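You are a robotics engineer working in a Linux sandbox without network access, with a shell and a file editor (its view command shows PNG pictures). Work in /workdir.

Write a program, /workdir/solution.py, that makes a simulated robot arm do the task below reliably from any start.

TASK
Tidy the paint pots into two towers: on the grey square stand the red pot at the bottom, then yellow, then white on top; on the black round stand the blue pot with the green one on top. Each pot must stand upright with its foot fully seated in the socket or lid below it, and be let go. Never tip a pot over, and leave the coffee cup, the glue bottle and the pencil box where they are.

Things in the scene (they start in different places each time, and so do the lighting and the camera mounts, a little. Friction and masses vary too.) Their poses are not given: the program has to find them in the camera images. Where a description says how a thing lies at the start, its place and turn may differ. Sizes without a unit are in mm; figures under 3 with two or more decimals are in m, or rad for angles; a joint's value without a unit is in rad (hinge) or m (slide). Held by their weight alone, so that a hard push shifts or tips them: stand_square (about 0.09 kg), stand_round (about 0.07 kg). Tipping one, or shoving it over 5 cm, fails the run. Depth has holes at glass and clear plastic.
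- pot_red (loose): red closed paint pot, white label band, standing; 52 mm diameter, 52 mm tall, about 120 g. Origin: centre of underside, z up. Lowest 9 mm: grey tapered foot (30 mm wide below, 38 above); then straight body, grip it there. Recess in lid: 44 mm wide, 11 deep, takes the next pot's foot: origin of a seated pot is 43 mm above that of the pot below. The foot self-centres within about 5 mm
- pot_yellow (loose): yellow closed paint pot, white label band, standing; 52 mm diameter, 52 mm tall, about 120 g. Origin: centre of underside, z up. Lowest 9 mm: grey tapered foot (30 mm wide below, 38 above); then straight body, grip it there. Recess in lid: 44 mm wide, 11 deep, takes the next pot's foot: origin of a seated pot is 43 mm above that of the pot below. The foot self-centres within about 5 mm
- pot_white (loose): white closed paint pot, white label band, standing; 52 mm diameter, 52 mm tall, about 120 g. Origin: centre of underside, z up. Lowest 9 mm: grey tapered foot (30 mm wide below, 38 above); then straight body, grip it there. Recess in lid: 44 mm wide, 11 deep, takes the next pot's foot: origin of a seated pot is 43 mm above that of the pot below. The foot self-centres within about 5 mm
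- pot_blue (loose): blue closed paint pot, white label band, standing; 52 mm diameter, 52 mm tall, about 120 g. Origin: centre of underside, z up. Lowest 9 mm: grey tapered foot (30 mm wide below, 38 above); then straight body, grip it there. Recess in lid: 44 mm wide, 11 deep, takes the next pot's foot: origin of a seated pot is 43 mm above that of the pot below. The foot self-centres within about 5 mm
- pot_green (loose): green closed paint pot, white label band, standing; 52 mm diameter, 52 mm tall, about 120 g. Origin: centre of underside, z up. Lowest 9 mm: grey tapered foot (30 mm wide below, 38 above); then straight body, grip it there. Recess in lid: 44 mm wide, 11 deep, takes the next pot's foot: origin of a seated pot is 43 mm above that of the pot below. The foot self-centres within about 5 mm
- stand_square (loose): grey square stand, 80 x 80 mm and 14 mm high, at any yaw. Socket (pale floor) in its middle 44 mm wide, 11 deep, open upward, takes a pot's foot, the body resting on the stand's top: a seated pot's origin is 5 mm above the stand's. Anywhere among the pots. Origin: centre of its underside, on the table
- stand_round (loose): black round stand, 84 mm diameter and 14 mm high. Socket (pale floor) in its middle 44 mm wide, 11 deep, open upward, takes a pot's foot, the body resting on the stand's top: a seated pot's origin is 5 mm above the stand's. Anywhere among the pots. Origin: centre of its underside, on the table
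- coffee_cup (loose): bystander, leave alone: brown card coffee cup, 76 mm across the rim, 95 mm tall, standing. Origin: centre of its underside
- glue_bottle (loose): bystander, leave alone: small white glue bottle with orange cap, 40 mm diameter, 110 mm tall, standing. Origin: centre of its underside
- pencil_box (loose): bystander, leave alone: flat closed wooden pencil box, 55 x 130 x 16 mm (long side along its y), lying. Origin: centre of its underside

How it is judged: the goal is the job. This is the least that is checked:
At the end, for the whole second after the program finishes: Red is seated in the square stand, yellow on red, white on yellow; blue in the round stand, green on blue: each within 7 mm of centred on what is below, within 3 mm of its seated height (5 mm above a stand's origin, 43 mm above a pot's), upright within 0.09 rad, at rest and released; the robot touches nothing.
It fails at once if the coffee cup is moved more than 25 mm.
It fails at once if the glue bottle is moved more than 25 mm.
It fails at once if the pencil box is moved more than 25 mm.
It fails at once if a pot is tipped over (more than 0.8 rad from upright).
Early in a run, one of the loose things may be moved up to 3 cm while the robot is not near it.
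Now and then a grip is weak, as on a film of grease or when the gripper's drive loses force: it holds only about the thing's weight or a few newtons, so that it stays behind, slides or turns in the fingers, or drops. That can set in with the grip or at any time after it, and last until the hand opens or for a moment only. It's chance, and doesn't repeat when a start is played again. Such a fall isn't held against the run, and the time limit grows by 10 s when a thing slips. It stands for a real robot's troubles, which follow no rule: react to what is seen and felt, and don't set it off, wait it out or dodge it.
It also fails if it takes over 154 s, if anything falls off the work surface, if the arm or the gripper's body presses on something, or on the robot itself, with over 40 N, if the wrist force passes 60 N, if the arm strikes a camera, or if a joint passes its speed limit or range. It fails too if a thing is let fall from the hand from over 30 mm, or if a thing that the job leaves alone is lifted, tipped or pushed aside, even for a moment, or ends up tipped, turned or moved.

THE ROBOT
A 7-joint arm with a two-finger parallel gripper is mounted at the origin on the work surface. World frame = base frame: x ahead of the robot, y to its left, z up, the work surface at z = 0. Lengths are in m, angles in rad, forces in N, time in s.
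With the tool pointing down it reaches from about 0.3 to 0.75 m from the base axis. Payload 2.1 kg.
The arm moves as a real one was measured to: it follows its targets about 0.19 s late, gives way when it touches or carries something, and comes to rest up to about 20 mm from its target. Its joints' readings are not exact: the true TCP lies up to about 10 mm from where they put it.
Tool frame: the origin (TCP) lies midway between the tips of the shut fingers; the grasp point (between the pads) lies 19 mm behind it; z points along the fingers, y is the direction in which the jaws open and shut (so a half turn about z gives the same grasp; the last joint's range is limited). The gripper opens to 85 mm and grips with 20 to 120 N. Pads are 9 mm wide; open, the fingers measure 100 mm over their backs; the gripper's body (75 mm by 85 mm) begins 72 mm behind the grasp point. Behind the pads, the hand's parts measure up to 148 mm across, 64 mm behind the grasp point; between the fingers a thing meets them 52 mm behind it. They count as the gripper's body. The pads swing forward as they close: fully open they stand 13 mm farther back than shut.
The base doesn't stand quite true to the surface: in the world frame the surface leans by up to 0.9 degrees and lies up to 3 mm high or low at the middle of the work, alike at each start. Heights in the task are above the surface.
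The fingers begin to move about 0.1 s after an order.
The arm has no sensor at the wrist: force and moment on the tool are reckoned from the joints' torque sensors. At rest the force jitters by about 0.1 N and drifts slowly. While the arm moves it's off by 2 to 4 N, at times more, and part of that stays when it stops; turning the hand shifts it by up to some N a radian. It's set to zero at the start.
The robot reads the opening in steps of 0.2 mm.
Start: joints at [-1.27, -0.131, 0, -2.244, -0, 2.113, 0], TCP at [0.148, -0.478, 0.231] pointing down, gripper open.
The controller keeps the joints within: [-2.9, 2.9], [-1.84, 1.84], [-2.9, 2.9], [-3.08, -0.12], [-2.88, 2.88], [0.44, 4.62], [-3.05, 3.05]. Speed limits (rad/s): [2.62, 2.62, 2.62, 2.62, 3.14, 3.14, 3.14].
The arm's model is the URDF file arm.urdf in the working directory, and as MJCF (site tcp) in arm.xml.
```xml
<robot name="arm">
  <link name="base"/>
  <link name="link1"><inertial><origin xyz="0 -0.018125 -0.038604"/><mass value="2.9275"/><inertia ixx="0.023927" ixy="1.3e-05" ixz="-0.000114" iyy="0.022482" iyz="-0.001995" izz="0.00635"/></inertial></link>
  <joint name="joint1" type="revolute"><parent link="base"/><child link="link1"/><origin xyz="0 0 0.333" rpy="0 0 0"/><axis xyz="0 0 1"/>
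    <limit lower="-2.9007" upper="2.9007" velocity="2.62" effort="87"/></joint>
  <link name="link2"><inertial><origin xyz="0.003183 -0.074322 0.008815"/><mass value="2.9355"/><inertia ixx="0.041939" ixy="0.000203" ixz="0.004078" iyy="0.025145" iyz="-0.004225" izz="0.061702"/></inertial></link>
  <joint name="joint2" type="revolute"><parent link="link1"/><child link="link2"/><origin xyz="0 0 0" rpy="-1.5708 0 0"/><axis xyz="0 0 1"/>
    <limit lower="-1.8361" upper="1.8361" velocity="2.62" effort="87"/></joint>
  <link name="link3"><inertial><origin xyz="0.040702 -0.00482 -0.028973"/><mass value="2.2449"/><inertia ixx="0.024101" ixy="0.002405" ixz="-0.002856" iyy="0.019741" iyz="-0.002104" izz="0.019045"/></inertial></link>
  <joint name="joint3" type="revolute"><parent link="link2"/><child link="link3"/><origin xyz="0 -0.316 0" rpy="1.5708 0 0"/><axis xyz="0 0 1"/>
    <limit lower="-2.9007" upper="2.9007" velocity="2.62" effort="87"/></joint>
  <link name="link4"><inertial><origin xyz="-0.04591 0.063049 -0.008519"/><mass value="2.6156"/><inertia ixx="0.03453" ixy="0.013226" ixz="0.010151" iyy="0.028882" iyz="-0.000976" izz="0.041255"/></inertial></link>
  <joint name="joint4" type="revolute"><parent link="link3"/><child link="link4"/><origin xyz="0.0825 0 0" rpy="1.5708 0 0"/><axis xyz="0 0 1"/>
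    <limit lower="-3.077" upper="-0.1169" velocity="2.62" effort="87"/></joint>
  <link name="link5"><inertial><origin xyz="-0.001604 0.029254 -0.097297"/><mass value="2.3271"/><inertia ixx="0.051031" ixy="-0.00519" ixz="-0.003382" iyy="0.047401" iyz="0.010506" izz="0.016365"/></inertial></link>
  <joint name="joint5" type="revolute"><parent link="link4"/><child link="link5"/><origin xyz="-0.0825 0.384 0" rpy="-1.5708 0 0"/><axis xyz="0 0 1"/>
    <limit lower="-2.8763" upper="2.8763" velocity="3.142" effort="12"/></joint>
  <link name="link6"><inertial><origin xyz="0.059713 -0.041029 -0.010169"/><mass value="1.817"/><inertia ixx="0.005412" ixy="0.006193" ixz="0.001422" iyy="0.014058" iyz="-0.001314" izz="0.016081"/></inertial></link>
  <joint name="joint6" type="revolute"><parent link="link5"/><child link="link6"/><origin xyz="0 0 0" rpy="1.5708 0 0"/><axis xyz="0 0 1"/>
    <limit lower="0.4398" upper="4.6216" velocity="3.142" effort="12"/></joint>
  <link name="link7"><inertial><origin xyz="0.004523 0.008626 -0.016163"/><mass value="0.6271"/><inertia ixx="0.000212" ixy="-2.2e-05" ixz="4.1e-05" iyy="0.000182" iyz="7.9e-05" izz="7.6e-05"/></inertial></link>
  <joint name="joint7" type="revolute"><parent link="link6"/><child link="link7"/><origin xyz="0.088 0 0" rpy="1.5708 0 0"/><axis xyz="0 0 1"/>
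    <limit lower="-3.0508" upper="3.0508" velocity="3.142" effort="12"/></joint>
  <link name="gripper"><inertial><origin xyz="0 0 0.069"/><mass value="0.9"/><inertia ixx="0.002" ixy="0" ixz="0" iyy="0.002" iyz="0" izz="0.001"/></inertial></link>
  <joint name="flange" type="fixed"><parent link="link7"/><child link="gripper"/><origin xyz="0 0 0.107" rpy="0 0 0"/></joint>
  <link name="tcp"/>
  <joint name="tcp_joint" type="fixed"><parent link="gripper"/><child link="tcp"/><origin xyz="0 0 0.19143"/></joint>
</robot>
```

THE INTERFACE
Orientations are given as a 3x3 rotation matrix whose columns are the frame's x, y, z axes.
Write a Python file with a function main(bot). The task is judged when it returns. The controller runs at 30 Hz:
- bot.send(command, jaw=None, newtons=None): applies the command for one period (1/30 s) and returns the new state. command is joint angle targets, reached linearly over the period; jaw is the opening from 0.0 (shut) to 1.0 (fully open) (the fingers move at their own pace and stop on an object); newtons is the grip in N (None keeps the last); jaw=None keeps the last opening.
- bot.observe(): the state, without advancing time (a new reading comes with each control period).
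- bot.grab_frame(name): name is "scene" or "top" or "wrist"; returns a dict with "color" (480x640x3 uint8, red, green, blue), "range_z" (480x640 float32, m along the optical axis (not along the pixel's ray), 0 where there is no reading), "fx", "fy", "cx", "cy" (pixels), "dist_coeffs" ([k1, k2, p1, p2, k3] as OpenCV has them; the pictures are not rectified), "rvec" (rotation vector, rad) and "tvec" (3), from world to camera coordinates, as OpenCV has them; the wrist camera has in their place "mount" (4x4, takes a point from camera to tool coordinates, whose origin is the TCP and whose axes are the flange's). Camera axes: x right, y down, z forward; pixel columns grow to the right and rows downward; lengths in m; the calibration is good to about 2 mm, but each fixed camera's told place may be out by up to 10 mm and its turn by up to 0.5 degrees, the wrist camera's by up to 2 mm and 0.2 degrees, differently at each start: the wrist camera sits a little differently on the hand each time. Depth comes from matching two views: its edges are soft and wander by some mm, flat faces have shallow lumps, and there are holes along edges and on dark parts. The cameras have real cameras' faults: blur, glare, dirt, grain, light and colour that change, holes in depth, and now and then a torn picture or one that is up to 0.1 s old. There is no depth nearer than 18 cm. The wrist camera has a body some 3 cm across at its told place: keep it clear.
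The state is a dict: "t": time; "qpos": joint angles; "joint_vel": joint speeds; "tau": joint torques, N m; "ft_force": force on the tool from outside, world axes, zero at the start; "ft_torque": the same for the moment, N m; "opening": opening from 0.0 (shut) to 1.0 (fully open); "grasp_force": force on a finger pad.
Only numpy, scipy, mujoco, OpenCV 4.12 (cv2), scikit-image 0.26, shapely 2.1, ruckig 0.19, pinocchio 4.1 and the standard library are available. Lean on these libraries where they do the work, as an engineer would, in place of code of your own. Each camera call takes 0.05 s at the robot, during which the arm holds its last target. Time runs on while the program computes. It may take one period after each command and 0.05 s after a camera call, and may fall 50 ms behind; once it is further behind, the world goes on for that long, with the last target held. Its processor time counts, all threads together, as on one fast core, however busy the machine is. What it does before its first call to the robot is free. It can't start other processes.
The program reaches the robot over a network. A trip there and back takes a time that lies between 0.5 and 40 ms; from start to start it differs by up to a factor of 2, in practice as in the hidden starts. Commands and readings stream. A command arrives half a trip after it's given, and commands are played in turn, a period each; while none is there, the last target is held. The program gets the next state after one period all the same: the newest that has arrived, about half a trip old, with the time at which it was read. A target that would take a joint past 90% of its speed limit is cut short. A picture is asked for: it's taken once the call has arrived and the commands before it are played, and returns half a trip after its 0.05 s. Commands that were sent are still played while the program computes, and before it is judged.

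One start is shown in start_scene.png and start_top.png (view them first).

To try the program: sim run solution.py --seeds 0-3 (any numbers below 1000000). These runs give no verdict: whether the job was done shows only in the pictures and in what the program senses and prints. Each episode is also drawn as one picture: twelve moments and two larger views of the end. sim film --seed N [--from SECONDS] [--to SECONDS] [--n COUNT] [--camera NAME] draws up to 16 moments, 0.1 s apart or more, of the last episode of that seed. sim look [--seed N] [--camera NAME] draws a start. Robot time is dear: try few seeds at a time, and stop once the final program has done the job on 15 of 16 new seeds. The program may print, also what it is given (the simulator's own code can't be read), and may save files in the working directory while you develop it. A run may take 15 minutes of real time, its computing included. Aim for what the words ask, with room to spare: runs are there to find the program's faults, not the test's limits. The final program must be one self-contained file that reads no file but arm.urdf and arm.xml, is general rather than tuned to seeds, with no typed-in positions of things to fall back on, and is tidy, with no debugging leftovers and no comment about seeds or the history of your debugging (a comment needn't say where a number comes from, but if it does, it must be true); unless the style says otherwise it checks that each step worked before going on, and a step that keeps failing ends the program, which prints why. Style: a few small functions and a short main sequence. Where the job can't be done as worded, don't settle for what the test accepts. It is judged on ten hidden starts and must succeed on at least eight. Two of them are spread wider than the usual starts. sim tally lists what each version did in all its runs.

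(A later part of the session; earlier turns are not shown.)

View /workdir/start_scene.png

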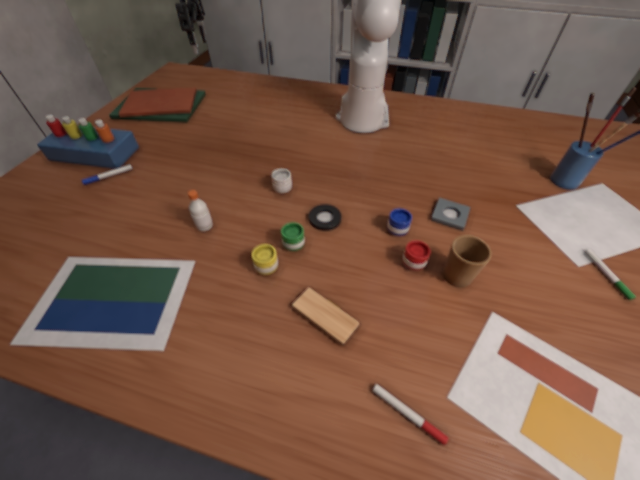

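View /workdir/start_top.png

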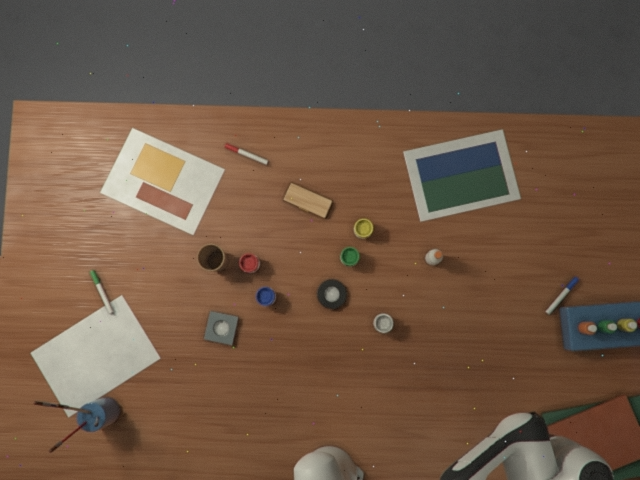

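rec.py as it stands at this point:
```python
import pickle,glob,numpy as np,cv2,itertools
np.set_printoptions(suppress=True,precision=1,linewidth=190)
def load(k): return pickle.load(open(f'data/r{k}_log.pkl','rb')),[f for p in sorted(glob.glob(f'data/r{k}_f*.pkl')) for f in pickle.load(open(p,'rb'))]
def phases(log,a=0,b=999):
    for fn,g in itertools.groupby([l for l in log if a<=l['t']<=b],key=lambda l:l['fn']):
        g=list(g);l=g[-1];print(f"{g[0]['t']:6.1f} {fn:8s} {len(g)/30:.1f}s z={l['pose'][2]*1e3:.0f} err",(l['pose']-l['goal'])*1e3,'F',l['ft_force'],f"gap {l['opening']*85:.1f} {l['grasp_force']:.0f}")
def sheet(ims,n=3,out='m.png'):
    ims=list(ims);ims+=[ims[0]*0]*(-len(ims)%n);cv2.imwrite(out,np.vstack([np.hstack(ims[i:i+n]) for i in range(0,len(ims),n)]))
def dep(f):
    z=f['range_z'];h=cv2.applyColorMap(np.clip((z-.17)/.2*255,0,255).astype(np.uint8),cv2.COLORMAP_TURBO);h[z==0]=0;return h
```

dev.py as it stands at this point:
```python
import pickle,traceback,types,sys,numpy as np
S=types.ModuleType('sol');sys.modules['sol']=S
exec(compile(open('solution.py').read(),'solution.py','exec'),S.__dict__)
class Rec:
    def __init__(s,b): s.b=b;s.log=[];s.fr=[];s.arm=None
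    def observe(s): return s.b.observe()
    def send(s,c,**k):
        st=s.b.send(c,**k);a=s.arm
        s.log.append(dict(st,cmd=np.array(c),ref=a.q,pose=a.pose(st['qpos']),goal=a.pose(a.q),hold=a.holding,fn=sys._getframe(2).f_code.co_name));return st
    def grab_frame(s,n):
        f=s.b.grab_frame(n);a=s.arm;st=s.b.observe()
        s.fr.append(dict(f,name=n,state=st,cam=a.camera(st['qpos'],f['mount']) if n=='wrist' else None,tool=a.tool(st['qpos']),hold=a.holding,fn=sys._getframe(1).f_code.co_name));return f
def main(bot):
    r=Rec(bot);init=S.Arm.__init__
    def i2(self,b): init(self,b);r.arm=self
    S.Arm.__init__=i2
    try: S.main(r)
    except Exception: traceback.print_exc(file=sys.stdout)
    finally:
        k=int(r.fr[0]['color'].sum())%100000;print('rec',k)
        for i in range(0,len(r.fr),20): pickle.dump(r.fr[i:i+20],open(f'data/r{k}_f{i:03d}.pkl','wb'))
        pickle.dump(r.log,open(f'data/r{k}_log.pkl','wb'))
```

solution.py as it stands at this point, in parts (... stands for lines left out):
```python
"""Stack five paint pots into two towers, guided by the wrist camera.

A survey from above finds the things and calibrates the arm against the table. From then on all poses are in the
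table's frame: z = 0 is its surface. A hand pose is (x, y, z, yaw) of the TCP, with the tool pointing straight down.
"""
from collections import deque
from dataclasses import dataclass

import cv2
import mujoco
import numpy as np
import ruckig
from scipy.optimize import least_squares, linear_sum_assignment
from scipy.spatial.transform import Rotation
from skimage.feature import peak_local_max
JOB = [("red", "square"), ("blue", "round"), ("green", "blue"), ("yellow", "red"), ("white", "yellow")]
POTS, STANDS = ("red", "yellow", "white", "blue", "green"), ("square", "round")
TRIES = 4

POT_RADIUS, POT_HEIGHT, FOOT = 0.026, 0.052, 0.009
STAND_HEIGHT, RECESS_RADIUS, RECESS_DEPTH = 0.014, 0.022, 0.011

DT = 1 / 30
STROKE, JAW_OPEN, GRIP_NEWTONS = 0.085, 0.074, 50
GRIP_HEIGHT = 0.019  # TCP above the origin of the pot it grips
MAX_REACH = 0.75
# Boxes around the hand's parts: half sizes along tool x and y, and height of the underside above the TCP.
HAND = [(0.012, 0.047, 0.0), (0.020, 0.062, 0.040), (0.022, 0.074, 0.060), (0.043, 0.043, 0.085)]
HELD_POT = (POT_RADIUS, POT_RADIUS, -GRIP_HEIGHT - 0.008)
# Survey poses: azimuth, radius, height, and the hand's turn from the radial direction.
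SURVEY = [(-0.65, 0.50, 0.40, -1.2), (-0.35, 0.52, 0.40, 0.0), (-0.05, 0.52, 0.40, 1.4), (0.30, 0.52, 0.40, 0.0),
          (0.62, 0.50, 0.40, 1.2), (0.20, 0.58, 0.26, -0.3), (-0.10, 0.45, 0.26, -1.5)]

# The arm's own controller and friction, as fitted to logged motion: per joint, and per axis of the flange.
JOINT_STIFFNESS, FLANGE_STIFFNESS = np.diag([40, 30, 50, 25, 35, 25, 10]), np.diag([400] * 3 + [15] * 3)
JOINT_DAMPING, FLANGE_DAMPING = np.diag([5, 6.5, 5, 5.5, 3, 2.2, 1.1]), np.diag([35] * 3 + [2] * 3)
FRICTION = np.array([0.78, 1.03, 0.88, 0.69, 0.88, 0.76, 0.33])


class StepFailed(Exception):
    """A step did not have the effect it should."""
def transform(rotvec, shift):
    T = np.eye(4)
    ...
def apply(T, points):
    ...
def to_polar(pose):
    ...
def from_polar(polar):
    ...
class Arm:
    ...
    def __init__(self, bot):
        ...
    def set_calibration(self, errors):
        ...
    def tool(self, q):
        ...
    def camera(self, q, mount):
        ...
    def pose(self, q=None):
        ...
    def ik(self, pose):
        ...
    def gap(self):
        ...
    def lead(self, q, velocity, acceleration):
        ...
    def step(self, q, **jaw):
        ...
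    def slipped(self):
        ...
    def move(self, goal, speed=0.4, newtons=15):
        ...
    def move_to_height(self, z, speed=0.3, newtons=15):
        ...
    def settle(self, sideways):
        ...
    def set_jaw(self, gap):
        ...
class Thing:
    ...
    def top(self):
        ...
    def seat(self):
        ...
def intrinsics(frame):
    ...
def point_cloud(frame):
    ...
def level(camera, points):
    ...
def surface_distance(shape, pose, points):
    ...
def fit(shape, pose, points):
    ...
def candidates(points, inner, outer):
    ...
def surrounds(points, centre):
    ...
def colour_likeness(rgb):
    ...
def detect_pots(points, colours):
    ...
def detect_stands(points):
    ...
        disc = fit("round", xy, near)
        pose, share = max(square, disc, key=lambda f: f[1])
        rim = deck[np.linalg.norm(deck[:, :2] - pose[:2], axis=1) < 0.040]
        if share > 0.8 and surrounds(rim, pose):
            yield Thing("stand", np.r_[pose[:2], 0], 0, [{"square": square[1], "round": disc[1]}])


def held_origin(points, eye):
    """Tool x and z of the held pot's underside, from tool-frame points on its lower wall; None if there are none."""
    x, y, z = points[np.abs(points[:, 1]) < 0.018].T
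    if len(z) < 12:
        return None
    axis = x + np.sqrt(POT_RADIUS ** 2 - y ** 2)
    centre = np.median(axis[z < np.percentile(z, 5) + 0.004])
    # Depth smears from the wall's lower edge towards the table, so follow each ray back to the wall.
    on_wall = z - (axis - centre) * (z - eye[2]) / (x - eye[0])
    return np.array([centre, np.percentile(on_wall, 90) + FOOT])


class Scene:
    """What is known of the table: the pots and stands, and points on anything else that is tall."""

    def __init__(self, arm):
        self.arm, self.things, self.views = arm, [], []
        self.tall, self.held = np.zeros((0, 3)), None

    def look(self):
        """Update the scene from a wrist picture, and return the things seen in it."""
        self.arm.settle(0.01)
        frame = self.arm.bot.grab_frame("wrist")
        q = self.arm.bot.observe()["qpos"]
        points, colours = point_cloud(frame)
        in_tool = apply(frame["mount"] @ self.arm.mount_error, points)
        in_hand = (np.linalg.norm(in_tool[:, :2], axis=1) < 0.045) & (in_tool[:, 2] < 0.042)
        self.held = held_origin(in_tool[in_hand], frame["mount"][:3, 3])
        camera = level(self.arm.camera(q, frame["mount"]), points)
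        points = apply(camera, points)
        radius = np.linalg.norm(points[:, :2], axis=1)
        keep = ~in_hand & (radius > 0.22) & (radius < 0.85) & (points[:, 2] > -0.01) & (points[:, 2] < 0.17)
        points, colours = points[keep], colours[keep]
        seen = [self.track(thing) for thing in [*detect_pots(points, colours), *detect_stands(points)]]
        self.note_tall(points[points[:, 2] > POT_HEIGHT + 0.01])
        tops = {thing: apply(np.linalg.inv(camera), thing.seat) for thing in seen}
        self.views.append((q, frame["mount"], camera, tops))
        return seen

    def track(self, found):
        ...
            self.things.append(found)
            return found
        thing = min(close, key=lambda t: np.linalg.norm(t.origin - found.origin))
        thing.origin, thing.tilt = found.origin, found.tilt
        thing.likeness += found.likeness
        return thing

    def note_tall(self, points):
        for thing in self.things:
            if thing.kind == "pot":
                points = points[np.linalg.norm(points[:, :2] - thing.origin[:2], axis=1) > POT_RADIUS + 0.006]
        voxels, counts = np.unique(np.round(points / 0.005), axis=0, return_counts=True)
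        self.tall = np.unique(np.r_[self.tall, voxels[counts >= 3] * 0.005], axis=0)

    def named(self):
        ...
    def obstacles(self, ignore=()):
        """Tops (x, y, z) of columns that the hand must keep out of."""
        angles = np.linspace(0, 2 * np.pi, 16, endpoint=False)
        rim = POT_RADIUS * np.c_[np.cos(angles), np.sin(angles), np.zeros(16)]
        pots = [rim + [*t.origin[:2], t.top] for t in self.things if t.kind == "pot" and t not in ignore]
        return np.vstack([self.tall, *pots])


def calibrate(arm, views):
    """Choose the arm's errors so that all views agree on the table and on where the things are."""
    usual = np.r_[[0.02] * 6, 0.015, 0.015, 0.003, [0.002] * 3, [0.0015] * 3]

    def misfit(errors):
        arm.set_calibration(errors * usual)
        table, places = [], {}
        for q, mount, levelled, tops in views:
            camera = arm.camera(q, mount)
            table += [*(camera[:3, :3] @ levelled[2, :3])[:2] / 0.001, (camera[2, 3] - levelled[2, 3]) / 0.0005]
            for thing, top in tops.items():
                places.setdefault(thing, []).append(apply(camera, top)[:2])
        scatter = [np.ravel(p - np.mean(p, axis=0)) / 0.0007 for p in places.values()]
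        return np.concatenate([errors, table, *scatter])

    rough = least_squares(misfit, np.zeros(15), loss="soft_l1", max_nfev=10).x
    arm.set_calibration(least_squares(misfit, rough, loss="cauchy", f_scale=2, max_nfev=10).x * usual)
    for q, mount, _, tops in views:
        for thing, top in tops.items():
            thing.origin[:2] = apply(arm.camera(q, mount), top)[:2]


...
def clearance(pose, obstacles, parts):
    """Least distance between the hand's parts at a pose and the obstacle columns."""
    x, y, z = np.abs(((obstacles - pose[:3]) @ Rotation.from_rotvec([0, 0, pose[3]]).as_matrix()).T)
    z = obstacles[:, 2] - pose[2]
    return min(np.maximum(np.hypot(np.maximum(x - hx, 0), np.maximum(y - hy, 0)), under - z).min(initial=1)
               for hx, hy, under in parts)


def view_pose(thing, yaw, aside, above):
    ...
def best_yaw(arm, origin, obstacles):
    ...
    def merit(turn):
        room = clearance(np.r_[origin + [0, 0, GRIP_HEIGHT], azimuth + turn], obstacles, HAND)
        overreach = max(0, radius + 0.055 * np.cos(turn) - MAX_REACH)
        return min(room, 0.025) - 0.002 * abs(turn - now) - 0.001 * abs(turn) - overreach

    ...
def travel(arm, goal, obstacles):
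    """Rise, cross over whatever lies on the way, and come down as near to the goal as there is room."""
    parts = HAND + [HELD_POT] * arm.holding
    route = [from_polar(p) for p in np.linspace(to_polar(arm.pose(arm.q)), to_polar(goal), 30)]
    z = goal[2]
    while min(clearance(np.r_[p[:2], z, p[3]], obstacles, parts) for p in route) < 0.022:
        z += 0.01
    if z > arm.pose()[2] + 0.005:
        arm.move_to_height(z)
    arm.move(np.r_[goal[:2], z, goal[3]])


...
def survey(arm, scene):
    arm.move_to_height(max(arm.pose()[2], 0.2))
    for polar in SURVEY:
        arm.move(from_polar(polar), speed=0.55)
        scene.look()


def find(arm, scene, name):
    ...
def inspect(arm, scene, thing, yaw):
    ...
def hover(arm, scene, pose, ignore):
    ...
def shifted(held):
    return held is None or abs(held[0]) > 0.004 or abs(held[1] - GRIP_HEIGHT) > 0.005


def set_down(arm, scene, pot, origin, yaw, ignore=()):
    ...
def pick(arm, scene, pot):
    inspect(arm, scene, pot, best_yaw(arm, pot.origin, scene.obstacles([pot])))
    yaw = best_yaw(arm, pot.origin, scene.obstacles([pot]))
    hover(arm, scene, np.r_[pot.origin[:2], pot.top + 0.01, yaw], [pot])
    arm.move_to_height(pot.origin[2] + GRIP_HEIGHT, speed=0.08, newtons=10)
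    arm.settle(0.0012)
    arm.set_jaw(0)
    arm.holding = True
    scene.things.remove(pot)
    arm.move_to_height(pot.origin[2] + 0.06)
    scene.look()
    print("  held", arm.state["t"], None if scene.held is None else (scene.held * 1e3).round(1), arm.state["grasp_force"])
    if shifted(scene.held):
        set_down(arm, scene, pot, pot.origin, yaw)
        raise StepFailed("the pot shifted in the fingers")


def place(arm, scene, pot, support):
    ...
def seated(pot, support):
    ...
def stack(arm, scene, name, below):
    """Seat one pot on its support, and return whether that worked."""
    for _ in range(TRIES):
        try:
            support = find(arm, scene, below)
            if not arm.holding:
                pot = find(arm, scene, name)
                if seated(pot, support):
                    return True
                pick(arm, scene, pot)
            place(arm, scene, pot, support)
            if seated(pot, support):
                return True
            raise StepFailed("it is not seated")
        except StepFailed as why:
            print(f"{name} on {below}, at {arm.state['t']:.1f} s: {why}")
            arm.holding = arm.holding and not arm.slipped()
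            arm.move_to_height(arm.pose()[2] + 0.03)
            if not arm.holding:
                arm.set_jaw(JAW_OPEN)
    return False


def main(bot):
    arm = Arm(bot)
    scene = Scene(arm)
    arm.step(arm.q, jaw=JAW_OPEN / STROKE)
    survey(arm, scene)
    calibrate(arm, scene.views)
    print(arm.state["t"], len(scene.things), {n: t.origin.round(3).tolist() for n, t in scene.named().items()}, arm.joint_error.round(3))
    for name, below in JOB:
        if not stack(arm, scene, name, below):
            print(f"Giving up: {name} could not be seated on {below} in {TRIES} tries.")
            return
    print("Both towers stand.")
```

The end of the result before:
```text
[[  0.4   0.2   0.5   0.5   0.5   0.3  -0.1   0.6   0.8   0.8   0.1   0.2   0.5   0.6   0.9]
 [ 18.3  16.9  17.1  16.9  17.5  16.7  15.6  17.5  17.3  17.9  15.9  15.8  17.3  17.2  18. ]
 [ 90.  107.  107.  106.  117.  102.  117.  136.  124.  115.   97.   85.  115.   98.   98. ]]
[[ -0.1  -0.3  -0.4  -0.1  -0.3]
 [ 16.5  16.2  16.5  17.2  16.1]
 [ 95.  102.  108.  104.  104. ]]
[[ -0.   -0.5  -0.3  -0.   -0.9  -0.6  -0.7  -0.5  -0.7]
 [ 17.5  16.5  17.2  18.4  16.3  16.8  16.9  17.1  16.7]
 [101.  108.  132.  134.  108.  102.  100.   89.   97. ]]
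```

```bash
cd /workdir; sed -i 's/np.percentile(on_wall, 90)/np.percentile(on_wall, 98)/' solution.py; rm data/r*_f*; sim run dev.py --seeds 2-5
```

```text
seed 2: ran (69.25 s, 1.91 s of it while the program computed)
  peaks (forces smoothed over 0.04 s; joint_speed as a share of its limit): {'wrist_N': 7.68, 'joint_speed': 0.55}
  printed:
    11.875 7 {'red': [0.507, 0.063, 0.0], 'yellow': [0.485, -0.071, 0.0], 'white': [0.454, -0.343, -0.0], 'blue': [0.495, 0.151, 0.0], 'green': [0.634, 0.118, 0.0], 'square': [0.534, -0.176, 0.0], 'round': [0.509, 0.264, 0.0]} [ 0.     0.006 -0.004  0.002  0.019 -0.014  0.02 ]
      held 16.3583 [-0.2 23.2] 52.242658404575195
      held [ 0.  18.2]
      placed [ 0.6 -0.4  0.2]
      seen [ 0.1 -0.1 -0. ] 0.008
      held 27.7667 [ 0.4 18.8] 54.23479427324537
      held [ 0.3 17.8]
      placed [ 1.  -0.4  0.3]
      seen [ 1.3 -1.1  0.1] 0.005
      held 39.425 [-0.2 21.9] 52.87266071227805
      held [-0.3 18. ]
      placed [ 0.6  0.2 -0. ]
      seen [ 0.4 -0.1  0.1] 0.007
      held 51.075 [-0.2 18.7] 52.49044243859316
      held [-0.5 17.6]
      placed [0.9 0.  0.9]
      seen [ 0.6 -0.4  0.2] 0.002
      held 61.5583 [ 0.4 18.9] 54.03749915133773
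      held [ 0.4 17.7]
      placed [ 0.9 -0.2  0.2]
      seen [ 0.4 -0.1  0. ] 0.003
    Both towers stand.
    rec 39903
seed 3: ran (68.11 s, 1.9 s of it while the program computed)
  peaks (forces smoothed over 0.04 s; joint_speed as a share of its limit): {'wrist_N': 8.18, 'joint_speed': 0.55}
  printed:
    11.875 7 {'red': [0.36, -0.33, 0.0], 'yellow': [0.532, 0.356, 0.0], 'white': [0.558, 0.248, -0.0], 'blue': [0.483, 0.104, 0.0], 'green': [0.493, -0.067, 0.0], 'square': [0.595, -0.127, 0.0], 'round': [0.611, 0.072, 0.0]} [ 0.     0.007 -0.002 -0.002  0.02  -0.011  0.019]
      held 16.8083 [-0.  22.5] 52.6102495926898
      held [-0.3 17.7]
      placed [ 0.1 -0.6 -0. ]
      seen [ 0.2 -1.  -0. ] 0.005
      held 27.3083 [ 0.1 21.5] 53.142701250035316
      held [ 0.1 20.2]
      placed [-0.1 -0.3  0. ]
      seen [-0.3 -0.2 -0.1] 0.007
      held 37.5917 [-0.5 21.4] 52.31282597640529
      held [-0.4 17.8]
      placed [ 0.5 -0.5  0. ]
      seen [ 0.3 -0.2 -0.1] 0.003
      held 48.325 [ 0.2 19.7] 55.54009420447983
      held [ 0.2 17.7]
      placed [ 0.7  0.  -0.5]
      seen [ 0.5  0.  -0.3] 0.007
      held 59.9917 [ 0.2 22. ] 52.07340726306029
      held [ 0.1 18.6]
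      placed [ 0.8 -0.2 -0.1]
      seen [ 1.4 -0.1  0. ] 0.006
    Both towers stand.
    rec 98587
seed 4: ran (95.85 s, 2.2 s of it while the program computed)
  peaks (forces smoothed over 0.04 s; joint_speed as a share of its limit): {'wrist_N': 9.48, 'joint_speed': 0.55}
  printed:
    11.8583 7 {'red': [0.432, 0.196, 0.0], 'yellow': [0.712, 0.05, 0.0], 'white': [0.55, 0.189, 0.0], 'blue': [0.464, -0.037, 0.0], 'green': [0.588, 0.113, 0.0], 'square': [0.613, -0.015, 0.0], 'round': [0.541, -0.212, 0.0]} [ 0.     0.01  -0.002  0.007  0.019 -0.016  0.022]
      held 16.6917 [-0.3 26.5] 54.16345174075104
      placed [-0.2 -0.  -2.2]
      seen [-1.3 -0.7 -0. ] 0.007
    red on square, at 20.4 s: the pot shifted in the fingers
      held 25.325 [ 0.1 21.8] 53.78520198399201
      held [ 0.4 23.1]
      placed [0.1 0.2 0.3]
      seen [-0.4  0.8  0.2] 0.009
      held 36.125 [-0.6 21.8] 51.92449183668941
      held [-0.6 22.2]
      placed [-0.2 -0.4  1. ]
      seen [-0.8  0.1  0. ] 0.007
      held 48.0417 [ 0.5 26.1] 32.57323250407353
      placed [ 0.  -0.  -2.2]
      seen [-1.6 -0.3  0. ] 0.008
    green on blue, at 51.7 s: the pot shifted in the fingers
      held 56.6417 [ 0.1 21.6] 24.02903233480174
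      held [ 0.2 19.5]
      placed [ 0.4 -0.3 -0.6]
      seen [-0.2  0.2  0. ] 0.007
      held 68.3583 [ 0.6 26.7] 51.97384706698358
      placed [-0.5  0.1 -2.1]
      seen [-1.9 -0.4 -0. ] 0.008
    yellow on red, at 71.9 s: the pot shifted in the fingers
      held 77.0417 [-0.  21.1] 51.95467620031195
      held [ 0.1 19.8]
      placed [ 0.3 -0.5  0. ]
      seen [-0.7 -0.  -0.1] 0.003
      held 88.0917 [ 0.5 21.5] 54.64349124580622
      held [ 0.7 19.6]
      placed [ 0.5 -0.1  1. ]
      seen [-0.2  0.1  0.1] 0.007
    Both towers stand.
    rec 58132
seed 5: ran (77.38 s, 1.96 s of it while the program computed)
  peaks (forces smoothed over 0.04 s; joint_speed as a share of its limit): {'wrist_N': 6.57, 'joint_speed': 0.57}
  printed:
    11.8417 7 {'red': [0.632, 0.114, 0.0], 'yellow': [0.476, -0.053, 0.0], 'white': [0.508, 0.292, -0.0], 'blue': [0.517, -0.153, 0.001], 'green': [0.684, -0.198, -0.0], 'square': [0.458, 0.208, 0.0], 'round': [0.539, 0.034, 0.0]} [ 0.     0.004 -0.001 -0.001  0.02  -0.013  0.018]
      held 16.625 [-0.6 21.4] 52.70128392283368
      held [-0.4 18.5]
      placed [ 0.3 -0.2 -0.1]
      seen [-0.7 -0.3  0.2] 0.007
      held 27.2667 [ 0.1 27. ] 52.23109971371741
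      placed [-0.2 -0.  -2.3]
      seen [-1.9  1.2  0. ] 0.005
    blue on round, at 30.9 s: the pot shifted in the fingers
      held 35.85 [-0.1 19.4] 52.2492416618843
      held [-0.4 18.8]
      placed [ 0.3 -0.5 -0. ]
      seen [-0.3 -0.5  0. ] 0.004
      held 47.35 [-1.1 19.4] 53.26152158465078
      held [-1.2 19.1]
      placed [ 0.7 -0.4 -0.5]
      seen [ 0.3 -0.2  0.1] 0.004
      held 58.5583 [-0.3 20.5] 54.18225662782788
      held [-0.5 18.4]
      placed [0.7 0.5 0.3]
      seen [ 0.6  0.  -0.1] 0.003
      held 69.95 [-0.1 17.7] 52.50836027578771
      held [ 0.1 18.3]
      placed [ 1.  -0.1 -0. ]
      seen [ 0.6 -0.6  0.1] 0.009
    Both towers stand.
    rec 59013
seed 2 drawn, picture: /workdir/pics/film_11_2.png
seed 3 drawn, picture: /workdir/pics/film_11_3.png
seed 4 drawn, picture: /workdir/pics/film_11_4.png
seed 5 drawn, picture: /workdir/pics/film_11_5.png
4 run
```

```bash
cd /workdir; python - <<'E'
from rec import *
import solution as S
O=[]
for k in (39903,98587,58132,59013):
  log,fr=load(k)
  for f in [f for f in fr if f['hold']]:
    P=S.apply(np.linalg.inv(f['tool'])@f['cam'],S.point_cloud(f)[0]);P=P[(np.hypot(*P[:,:2].T)<.045)&(P[:,2]<.042)]
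    eye=f['mount'][:3,3];x,y,z=P[abs(P[:,1])<.018].T;axis=x+np.sqrt(.026**2-y*y);c=np.median(axis[z<np.percentile(z,5)+.004]);w=z-(axis-c)*(z-eye[2])/(x-eye[0])
    O.append([f['tool'][2,3]]+[np.percentile(w[axis-c<lim],p)+.009 for lim in(.0015,.003,1) for p in (75,90,98)])
  g=np.array([l['grasp_force'] for l in log if l['hold']]);print(k,np.percentile(g,[0,1,10,50,100]))
O=np.array(O)*1e3
for m in(O[:,0]<70,O[:,0]>70):print(O[m].min(0),O[m].max(0))
log,fr=load(58132)
print([(round(l['t'],1),round(l['grasp_force']),round(l['opening']*85,1)) for l in log[::4] if 46.5<l['t']<61 and l['hold']])
E
```

```text
39903 [52.2 52.2 52.2 52.9 54.6]
98587 [52.1 52.1 52.1 52.6 57.1]
58132 [23.9 24.  24.  52.  56.8]
59013 [52.2 52.2 52.2 52.7 55.9]
[58.8 14.2 15.5 16.3 14.5 15.5 16.3 15.1 16.3 17.7] [61.4 17.2 18.9 20.5 17.4 19.2 20.5 18.2 21.8 27. ]
[83.3 14.1 15.5 16.3 14.4 15.7 16.3 14.7 16.2 17.6] [170.1  17.6  19.5  21.1  18.   19.5  21.6  18.2  19.5  23.1]
[(47.4, 52, 50.2), (47.5, 33, 51.0), (47.6, 33, 51.0), (47.8, 33, 51.0), (47.9, 33, 51.0), (48.0, 33, 51.0), (48.2, 33, 51.0), (48.4, 33, 51.0), (48.5, 33, 51.0), (48.6, 33, 51.0), (48.8, 33, 51.0), (48.9, 33, 51.0), (49.0, 33, 51.0), (49.2, 33, 51.0), (49.3, 33, 51.0), (49.4, 33, 51.0), (49.6, 33, 51.0), (49.7, 33, 51.0), (49.8, 33, 51.0), (55.9, 52, 50.2), (56.1, 24, 51.2), (56.2, 24, 51.2), (56.3, 24, 51.2), (56.5, 24, 51.2), (56.6, 24, 51.2), (56.8, 24, 51.2), (56.9, 24, 51.2), (57.1, 24, 51.2), (57.2, 24, 51.2), (57.3, 24, 51.2), (57.5, 24, 51.2), (57.6, 24, 51.2), (57.7, 24, 51.2), (57.9, 24, 51.2), (58.0, 24, 51.2), (58.1, 24, 51.2), (58.3, 24, 51.2), (58.4, 24, 51.2), (58.5, 24, 51.2), (58.7, 24, 51.2), (58.8, 24, 51.2), (58.9, 24, 51.2), (59.1, 24, 51.2), (59.3, 24, 51.2), (59.5, 24, 51.2), (59.6, 24, 51.2), (59.7, 24, 51.2), (59.9, 24, 51.2), (60.0, 24, 51.2), (60.1, 24, 51.2), (60.3, 24, 51.2), (60.4, 24, 51.2), (60.5, 24, 51.2), (60.7, 24, 51.2), (60.8, 24, 51.2), (60.9, 24, 51.2)]
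```

```bash
cd /workdir; python - <<'E'
s=open('solution.py').read()
def R(a,b):
    global s
    assert s.count(a)==1,a
    s=s.replace(a,b)
R("np.percentile(on_wall, 98)","np.percentile(on_wall[axis < centre + 0.003], 97)")
R("abs(held[1] - GRIP_HEIGHT) > 0.005","abs(held[1] - GRIP_HEIGHT) > 0.006")
R("pot.origin[2] + 0.06)","pot.origin[2] + 0.085)")
R('''    """Least distance between the hand's parts at a pose and the obstacle columns."""
    x, y, z = np.abs(((obstacles - pose[:3]) @ Rotation.from_rotvec([0, 0, pose[3]]).as_matrix()).T)
    z = obstacles[:, 2] - pose[2]
    return min(np.maximum(np.hypot(np.maximum(x - hx, 0), np.maximum(y - hy, 0)), under - z).min(initial=1)
               for hx, hy, under in parts)
''','''    """Least room between the hand's parts and the obstacles. Room above counts double, as heights don't change."""
    x, y, z = ((obstacles - pose[:3]) @ Rotation.from_rotvec([0, 0, pose[3]]).as_matrix()).T
    return min(np.maximum(np.hypot(np.maximum(abs(x) - hx, 0), np.maximum(abs(y) - hy, 0)), 2 * (under - z))
               .min(initial=1) for hx, hy, under in parts)
''')
R("min(room, 0.025)","min(room, ROOM)");R("for p in route) < 0.022","for p in route) < ROOM")
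R("MAX_REACH = 0.75\n","MAX_REACH, ROOM = 0.75, 0.04\n")
open('solution.py','w').write(s)
E
cat > cov.py <<'E'
from rec import *
import solution as S,sys
log,fr=load(sys.argv[1]);ims=[]
X,Y=np.mgrid[.9:0:-.003,.75:-.75:-.003]
for h,r in((.014,.042),(.052,.026),(.11,.02)):
    n=np.zeros(X.shape)
    for f in fr[:len(S.SURVEY)]:
        ok=cv2.morphologyEx((f['range_z']>0).astype(np.uint8),cv2.MORPH_CLOSE,np.ones((25,25)))
        P=S.apply(np.linalg.inv(f['cam']),np.c_[X.ravel(),Y.ravel(),np.full(X.size,h)])
        u=(P[:,0]/P[:,2]*497+f['cx']).astype(int);v=(P[:,1]/P[:,2]*497+f['cy']).astype(int)
        m=(u>=0)&(u<640)&(v>=0)&(v<480);vis=np.zeros(X.size,np.uint8);vis[m]=ok[v[m],u[m]];k=int(r/.003)*2+1
        n+=cv2.erode(vis.reshape(X.shape),cv2.getStructuringElement(2,(k,k)))
    im=cv2.applyColorMap((n*50).clip(0,255).astype(np.uint8),cv2.COLORMAP_TURBO)
    for rr in(.3,.75):cv2.circle(im,(250,300),int(rr/.003),(255,255,255))
    cv2.rectangle(im,(int((.75-.36)/.003),int((.9-.72)/.003)),(int((.75+.36)/.003),int((.9-.35)/.003)),(255,255,255))
    ims.append(im)
sheet(ims)
E
python cov.py 59013
cat > moved.py <<'E'
from rec import *
import solution as S,sys
np.set_printoptions(precision=3)
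for k in sys.argv[1:]:
    log,fr=load(k)
    class B:
        def observe(s): return f['state']
        def grab_frame(s,n): return f
    f=fr[0];arm=S.Arm(B());arm.settle=lambda t:0;sc=S.Scene(arm);out=[]
    for i,f in enumerate(fr):
        old={t:t.origin.copy() for t in sc.things};seen=sc.look()
        if i==len(S.SURVEY)-1:S.calibrate(arm,sc.views);print(k,{n:np.round([np.median([s.get(m,-9) for s in t.likeness]) for m in (S.POTS if t.kind=='pot' else S.STANDS)],2).tolist()+[len(t.likeness)] for n,t in sc.named().items()},len(sc.things))
        for t in seen:
            if t in old and np.linalg.norm(t.origin-old[t])>(.016 if i<7 else .0025): print('  moved',round(f['state']['t'],1),t.kind,t.origin,t.origin-old[t])
    print('  tall',len(sc.tall),sc.tall[:,2].max())
E
python moved.py 39903 98587 58132 59013
```

View /workdir/m.png

```text
  moved 3.4 pot [ 0.465 -0.356 -0.   ] [ 0.014  0.029 -0.001]
39903 {'red': [0.5, 0.01, -0.21, -0.51, -0.5, 5], 'yellow': [0.11, 0.4, -0.21, -0.51, -0.11, 5], 'white': [0.01, 0.01, 0.28, -0.02, -0.01, 2], 'blue': [-0.45, -0.45, -0.15, 0.36, -0.36, 4], 'green': [-0.34, -0.05, -0.04, -0.29, 0.29, 4], 'square': [0.88, 0.78, 1], 'round': [0.81, 0.87, 3]} 7
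  moved 11.9 pot [ 0.485 -0.071  0.   ] [-0.016  0.005  0.   ]
  moved 16.4 pot [0.493 0.151 0.   ] [-0.002 -0.001  0.   ]
  tall 700 0.11
98587 {'red': [0.57, -0.0, -0.27, -0.57, -0.57, 2], 'yellow': [0.15, 0.35, -0.2, -0.5, -0.15, 3], 'white': [0.0, 0.02, 0.28, -0.02, 0.0, 3], 'blue': [-0.51, -0.51, -0.21, 0.39, -0.39, 4], 'green': [-0.45, -0.09, -0.15, -0.36, 0.36, 5], 'square': [0.89, 0.8, 4], 'round': [0.82, 0.86, 5]} 7
  moved 11.9 pot [ 0.493 -0.067  0.   ] [-0.016  0.007 -0.   ]
  moved 11.9 stand [ 0.595 -0.127  0.   ] [-0.019  0.005  0.   ]
  moved 13.7 pot [ 0.34  -0.329  0.   ] [-0.02   0.001 -0.   ]
  tall 487 0.11
58132 {'red': [0.58, 0.01, -0.28, -0.58, -0.58, 2], 'yellow': [0.12, 0.43, -0.26, -0.56, -0.12, 3], 'white': [0.0, 0.01, 0.29, -0.01, -0.0, 3], 'blue': [-0.55, -0.55, -0.25, 0.4, -0.4, 5], 'green': [-0.39, -0.05, -0.09, -0.34, 0.34, 4], 'square': [0.87, 0.78, 5], 'round': [0.82, 0.87, 2]} 7
  tall 603 0.11
59013 {'red': [0.57, 0.01, -0.28, -0.58, -0.57, 4], 'yellow': [0.15, 0.42, -0.26, -0.56, -0.15, 5], 'white': [0.02, 0.01, 0.28, -0.02, -0.02, 3], 'blue': [-0.57, -0.57, -0.27, 0.43, -0.43, 2], 'green': [-0.44, -0.07, -0.14, -0.38, 0.38, 2], 'square': [0.89, 0.81, 3], 'round': [0.84, 0.89, 5]} 7
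  moved 11.9 pot [ 0.684 -0.198 -0.   ] [-0.012  0.015 -0.   ]
  moved 11.9 pot [ 0.476 -0.053  0.   ] [-0.015  0.005  0.   ]
  tall 753 0.11
```

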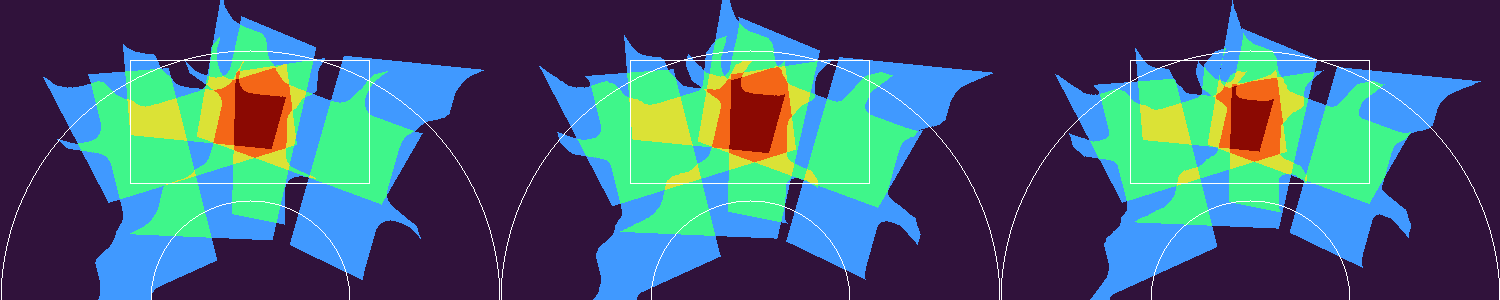

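```bash
cd /workdir; cat > opt.py <<'E'
from rec import *
import solution as S
from scipy.spatial.transform import Rotation as Rot
log,fr=load(59013);f=fr[0]
ok=np.ones((480,640),bool);ok[295:]=0
A,Rr=np.meshgrid(np.linspace(-.95,.95,40),np.linspace(.3,.78,17));G=np.c_[(Rr*np.cos(A)).ravel(),(Rr*np.sin(A)).ravel()]
G=G[(abs(G[:,1])<.47)]
def vis(p):
    x=S.from_polar(p);T=np.eye(4);T[:3,:3]=Rot.from_euler('xz',[np.pi,x[3]]).as_matrix();T[:3,3]=x[:3];Ti=np.linalg.inv(T@f['mount']);m=np.ones(len(G),bool)
    for h,r in((.014,.05),(.11,.025)):
        for d in((r,0),(-r,0),(0,r),(0,-r),(r*.7,r*.7),(-r*.7,r*.7),(r*.7,-r*.7),(-r*.7,-r*.7)):
            P=S.apply(Ti,np.c_[G+d,np.full(len(G),h)]);u=P[:,0]/P[:,2]*497+310;v=P[:,1]/P[:,2]*497+219;m&=(u>0)&(u<640)&(v>0)&(v<297)
    return m
def score(Ps,V):
    n=np.sum(V,0);d=np.abs(np.diff(Ps,axis=0));T=np.max(d/[1,.45,.45,1.7],1).sum()
    return -20*(n==0).mean()-2*(n<2).mean()-.03*T,(n==0).mean(),(n<2).mean(),T
rng=np.random.default_rng(0)
Ps=np.array([(-.75,.5,.42,-1.4),(-.45,.5,.42,-1.4),(-.3,.58,.42,0),(-.1,.5,.42,1.4),(.2,.5,.42,1.4),(.6,.5,.42,1.4),(.4,.58,.42,0),(.3,.5,.42,-1.4),(0,.5,.28,-1.4)])
V=[vis(p) for p in Ps];best=score(Ps,V);print(best)
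for it in range(12000):
    i=rng.integers(len(Ps));Q=Ps.copy();Q[i,[0,1,3]]+=rng.normal(size=3)*[.1,.04,.3]*rng.random();Q[i,0]=np.round(Q[i,0]*20)/20;Q[i,1]=np.clip(Q[i,1].round(2),.4,.6);Q[i,3]=np.clip(Q[i,3].round(1),-1.7,1.7)
    W=list(V);W[i]=vis(Q[i]);s=score(Q,W)
    if s[0]>best[0]-.004*rng.random()*(1-it/12000):Ps,V,best=Q,W,s
print(best,Ps.round(2).tolist())
E
python opt.py
```

```text
(np.float64(-1.4530919276801628), np.float64(0.03409090909090909), np.float64(0.31655844155844154), np.float64(4.605228758169934))
(np.float64(-0.2644828113063407), np.float64(0.0), np.float64(0.060064935064935064), np.float64(4.811764705882354)) [[-0.65, 0.52, 0.42, -1.3], [-0.5, 0.51, 0.42, -1.3], [-0.5, 0.58, 0.42, -0.5], [-0.1, 0.6, 0.42, 1.7], [0.2, 0.53, 0.42, 1.3], [0.65, 0.58, 0.42, 1.1], [0.6, 0.59, 0.42, 0.9], [0.3, 0.48, 0.42, -1.7], [-0.2, 0.46, 0.28, -1.4]]
```

```bash
cd /workdir; python - <<'E'
s=open('solution.py').read()
def R(a,b):
    global s
    assert s.count(a)==1,a
    s=s.replace(a,b)
def between(a,b,new):
    global s
    i=s.index(a);j=s.index(b,i) if b else len(s)
    s=s[:i]+new+s[j:]
between('SURVEY = [','\n# The arm\'s own','''SURVEY = [(-0.65, 0.52, 0.42, -1.3), (-0.50, 0.58, 0.42, -0.5), (-0.10, 0.60, 0.42, 1.7), (0.20, 0.53, 0.42, 1.3),
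          (0.65, 0.58, 0.42, 1.1), (0.50, 0.58, 0.42, 0.0), (0.30, 0.48, 0.42, -1.7), (-0.20, 0.46, 0.28, -1.4)]
''')
R("from collections import deque","from collections import deque, namedtuple")
between('def held_origin','class Scene','''def held_origin(points, eye):
    """Tool x and z of the held pot's underside, from tool-frame points on its lower wall; None if there are none."""
    points = points[np.abs(points[:, 1]) < 0.018]
    axis = points[:, 0] + np.sqrt(POT_RADIUS ** 2 - points[:, 1] ** 2)
    (x, _, z), axis = points[axis < 0.012].T, axis[axis < 0.012]
    if len(z) < 12:
        return None
    centre = np.median(axis[z < np.percentile(z, 5) + 0.004])
    # Depth smears from the wall's lower edge towards the table, so follow each ray back to the wall.
    on_wall = z - (axis - centre) * (z - eye[2]) / (x - eye[0])
    return np.array([centre, np.percentile(on_wall[axis < centre + 0.003], 97) + FOOT])


# One wrist picture: the joints and the told mount, then the levelled camera pose and what was placed with it.
View = namedtuple("View", "q mount camera seats tall")


''')
R("        self.tall, self.held = np.zeros((0, 3)), None\n","        self.held = None\n")
between("        self.note_tall(","        return seen",'''        self.views.append(View(q, frame["mount"], camera, {t: t.seat for t in seen}, self.tall_points(points)))
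''')
between("    def note_tall","    def named",'''    def tall_points(self, points):
        """The points, thinned out, on whatever is taller than a pot and is not a tower."""
        points = points[points[:, 2] > POT_HEIGHT + 0.01]
        for pot in self.pots():
            points = points[np.linalg.norm(points[:, :2] - pot.origin[:2], axis=1) > POT_RADIUS + 0.008]
        voxels, counts = np.unique(np.round(points / 0.005), axis=0, return_counts=True)
        return voxels[counts >= 3] * 0.005

    def pots(self):
        return [t for t in self.things if t.kind == "pot"]

''')
R('''for t in self.things if t.kind == "pot" and t not in ignore]
        return np.vstack([self.tall, *pots])''','''for t in self.pots() if t not in ignore]
        return np.unique(np.vstack([view.tall for view in self.views] + pots), axis=0)''')
between("        for q, mount, levelled, tops in views:","        scatter =",'''        for view in views:
            fix = correction(view)
            table += [*fix[:2, 2] / 0.001, (apply(fix, view.camera[:3, 3]) - view.camera[:3, 3])[2] / 0.0005]
            for thing, seat in view.seats.items():
                places.setdefault(thing, []).append(apply(fix, seat)[:2])
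''')
R('''    def misfit(errors):''','''    def correction(view):
        return arm.camera(view.q, view.mount) @ np.linalg.inv(view.camera)

    def misfit(errors):''')
between("    for q, mount, _, tops in views:","\n\n# ------",'''    for view in views:
        view.tall[:] = apply(correction(view), view.tall)
        for thing, seat in view.seats.items():
            thing.origin[:2] = apply(correction(view), seat)[:2]
''')
import re
s=re.sub(r'    print\("  .*\n','',s)
s=re.sub(r'    print\(arm.state\["t"\], len.*\n','',s)
R('''            if seated(pot, support):
                return True
            raise StepFailed("it is not seated")
''','''            if not seated(pot, support):
                raise StepFailed("it is not seated")
            off = 1000 * (pot.origin - support.seat)
            print(f"{name} on {below}: {np.hypot(*off[:2]):.1f} mm off centre, {off[2]:+.1f} mm in height")
            return True
''')
R('print("Both towers stand.")','print("All five pots are seated.")')
R("    arm.move_to_height(max(arm.pose()[2], 0.2))\n","    arm.move_to_height(max(arm.pose(arm.q)[2], 0.2))\n")
open('solution.py','w').write(s)
s=open('dev.py').read()
s=s.replace("    try: S.main(r)","""    by=S.best_yaw;ho=S.held_origin;cal=S.calibrate;rooms=[];held=[]
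    def by2(arm,o,ob):
        y=by(arm,o,ob);rooms.append(round(1e3*S.clearance(np.r_[o+[0,0,S.GRIP_HEIGHT],y],ob,S.HAND)));return y
    def ho2(p,e):
        h=ho(p,e)
        if r.arm.holding: held.append(None if h is None else (*(h*1e3).round(1).tolist(),len(p)))
        return h
    def cal2(a,v):
        cal(a,v);T={t for w in v for t in w.seats};print(round(a.state['t'],1),len(T),[(*t.origin[:2].round(2).tolist(),len(t.likeness)) for t in T],a.joint_error.round(3))
    S.best_yaw=by2;S.held_origin=ho2;S.calibrate=cal2
    try: S.main(r)""").replace("    finally:\n","    finally:\n        print('room',rooms[1::2],'held',held)\n")
open('dev.py','w').write(s)
E
rm data/r*_f*; sim run dev.py --seeds 0,6-10 2>&1 || sim run dev.py --seeds 6-11
```

```text
seed 0: ran (72.36 s, 1.57 s of it while the program computed)
  peaks (forces smoothed over 0.04 s; joint_speed as a share of its limit): {'wrist_N': 11.08, 'joint_speed': 0.55}
  printed:
    12.8 7 [(0.54, -0.13, 3), (0.36, -0.22, 3), (0.48, 0.06, 4), (0.6, 0.27, 4), (0.61, 0.03, 5), (0.57, -0.25, 2), (0.4, 0.33, 2)] [ 0.     0.008 -0.001 -0.003  0.019 -0.007  0.023]
    red on square: 0.9 mm off centre, +0.2 mm in height
    blue on round: 1.6 mm off centre, +0.1 mm in height
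    green on blue: 1.2 mm off centre, +0.2 mm in height
    yellow on red: 0.1 mm off centre, +0.0 mm in height
    white on yellow: 0.6 mm off centre, +0.1 mm in height
    All five pots are seated.
    room [98, 140, 184, 44, 59, 54, 135, 158, 19, 106] held [(0.5, 19.4, 108), (0.1, 18.4, 93), (-0.6, 18.3, 99), (-1.2, 20.5, 134), (0.8, 18.0, 112), (0.5, 16.6, 97), (-0.1, 16.8, 59), (0.5, 18.8, 68), (0.6, 17.2, 117), (0.8, 17.9, 109)]
    rec 39546
seed 6: ran (69.18 s, 1.77 s of it while the program computed)
  peaks (forces smoothed over 0.04 s; joint_speed as a share of its limit): {'wrist_N': 9.84, 'joint_speed': 0.57}
  printed:
    13.1 7 [(0.49, 0.27, 4), (0.63, 0.25, 4), (0.62, -0.04, 4), (0.4, -0.26, 2), (0.46, 0.04, 5), (0.38, 0.14, 3), (0.65, -0.16, 3)] [ 0.     0.008 -0.003  0.002  0.019 -0.014  0.021]
    red on square: 0.5 mm off centre, -0.1 mm in height
    blue on round: 0.6 mm off centre, -0.0 mm in height
    green on blue: 0.9 mm off centre, +0.1 mm in height
    yellow on red: 0.3 mm off centre, -0.2 mm in height
    white on yellow: 0.4 mm off centre, -0.1 mm in height
    All five pots are seated.
    room [72, 41, 48, 79, 44, 109, 121, 52, 80, 57] held [(-0.4, 17.6, 98), (-0.6, 16.7, 114), (-0.8, 18.4, 127), (-0.8, 17.5, 127), (-0.4, 17.5, 131), (-0.5, 17.8, 123), (-0.9, 18.0, 102), (-0.9, 17.2, 99), (-0.8, 18.3, 122), (-0.8, 18.3, 101)]
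    rec 14539
seed 7: ran (70.87 s, 1.72 s of it while the program computed)
  peaks (forces smoothed over 0.04 s; joint_speed as a share of its limit): {'wrist_N': 9.3, 'joint_speed': 0.55}
  printed:
    12.9 7 [(0.49, 0.11, 4), (0.54, -0.12, 3), (0.57, 0.01, 5), (0.41, 0.35, 2), (0.56, -0.26, 2), (0.61, 0.07, 4), (0.42, -0.16, 4)] [ 0.     0.008 -0.003 -0.004  0.019 -0.008  0.021]
    red on square: 1.1 mm off centre, +0.2 mm in height
    blue on round: 0.9 mm off centre, -0.0 mm in height
    green on blue: 1.0 mm off centre, +0.0 mm in height
    yellow on red: 0.8 mm off centre, -0.3 mm in height
    white on yellow: 0.3 mm off centre, -0.2 mm in height
    All five pots are seated.
    room [30, 43, 74, 41, 32, 91, 92, 78, 126, 90] held [(-0.8, 18.3, 130), (-0.8, 18.1, 110), (-0.3, 19.4, 124), (-0.4, 18.6, 121), (-0.0, 18.3, 133), (-0.1, 18.0, 118), (-0.2, 17.3, 88), (-0.1, 18.4, 94), (-0.7, 18.6, 123), (-0.5, 19.1, 104)]
    rec 59362
seed 8: ran (68.01 s, 1.99 s of it while the program computed)
  peaks (forces smoothed over 0.04 s; joint_speed as a share of its limit): {'wrist_N': 8.72, 'joint_speed': 0.56}
  printed:
    12.8 7 [(0.46, 0.18, 3), (0.69, 0.11, 4), (0.52, -0.09, 3), (0.38, -0.33, 2), (0.53, 0.12, 3), (0.54, -0.0, 4), (0.68, -0.1, 3)] [ 0.     0.008 -0.001  0.001  0.019 -0.012  0.02 ]
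    red on square: 0.5 mm off centre, -0.1 mm in height
    blue on round: 0.7 mm off centre, -0.1 mm in height
    green on blue: 0.6 mm off centre, -0.1 mm in height
    yellow on red: 0.3 mm off centre, -0.1 mm in height
    white on yellow: 0.4 mm off centre, +0.0 mm in height
    All five pots are seated.
    room [41, 76, 75, 63, 41, 132, 108, 123, 93, 106] held [(0.1, 19.5, 135), (-0.0, 16.9, 142), (0.3, 18.5, 157), (0.4, 19.2, 167), (0.7, 20.1, 152), (0.7, 19.3, 153), (-0.4, 18.7, 126), (-0.7, 18.0, 125), (0.5, 19.3, 167), (0.4, 18.9, 158)]
    rec 14869
seed 9: ran (78.26 s, 2.02 s of it while the program computed)
  peaks (forces smoothed over 0.04 s; joint_speed as a share of its limit): {'wrist_N': 10.14, 'joint_speed': 0.61}
  printed:
    13.0 7 [(0.54, 0.28, 4), (0.49, -0.11, 3), (0.38, -0.3, 2), (0.67, 0.03, 4), (0.44, 0.11, 4), (0.6, -0.24, 3), (0.43, 0.31, 2)] [ 0.     0.008 -0.003 -0.004  0.019 -0.008  0.022]
    red on square: 0.8 mm off centre, -0.0 mm in height
    blue on round, at 29.9 s: the pot slipped out of the fingers
    blue on round: 0.9 mm off centre, +0.1 mm in height
    green on blue: 0.9 mm off centre, +0.2 mm in height
    yellow on red: 1.4 mm off centre, -0.1 mm in height
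    white on yellow: 0.6 mm off centre, -0.1 mm in height
    All five pots are seated.
    room [130, 35, 104, 103, 151, 41, 160, 128, 48, 45, 52] held [(0.1, 16.8, 90), (-0.1, 17.3, 88), (0.7, 17.6, 104), (0.6, 17.8, 117), (-1.1, 18.2, 107), (-1.4, 17.1, 108), (-0.2, 17.9, 90), (-0.3, 17.2, 86), (0.5, 17.8, 104), (0.5, 18.1, 101)]
    rec 78215
seed 10: ran (71.34 s, 1.83 s of it while the program computed)
  peaks (forces smoothed over 0.04 s; joint_speed as a share of its limit): {'wrist_N': 9.31, 'joint_speed': 0.55}
  printed:
    12.9 7 [(0.44, 0.14, 4), (0.53, 0.24, 4), (0.62, 0.14, 3), (0.56, -0.14, 3), (0.56, -0.36, 2), (0.61, -0.0, 5), (0.41, -0.18, 4)] [ 0.     0.01  -0.002  0.004  0.019 -0.013  0.022]
    red on square: 0.7 mm off centre, -0.2 mm in height
    blue on round: 0.6 mm off centre, -0.2 mm in height
    green on blue: 0.2 mm off centre, +0.0 mm in height
    yellow on red: 1.1 mm off centre, -0.0 mm in height
    white on yellow: 0.4 mm off centre, -0.1 mm in height
    All five pots are seated.
    room [79, 47, 58, 82, 40, 35, 49, 76, 160, 100] held [(-0.4, 18.2, 150), (-0.5, 17.6, 145), (-0.4, 18.2, 177), (-0.7, 17.3, 160), (-0.3, 18.4, 165), (-0.3, 16.7, 124), (0.6, 18.6, 179), (0.4, 18.1, 165), (0.3, 17.9, 162), (0.5, 18.1, 164)]
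    rec 84409
seed 0 drawn, picture: /workdir/pics/film_17_0.png
seed 6 drawn, picture: /workdir/pics/film_17_6.png
seed 7 drawn, picture: /workdir/pics/film_17_7.png
seed 8 drawn, picture: /workdir/pics/film_17_8.png
seed 9 drawn, picture: /workdir/pics/film_17_9.png
seed 10 drawn, picture: /workdir/pics/film_17_10.png
6 run
```

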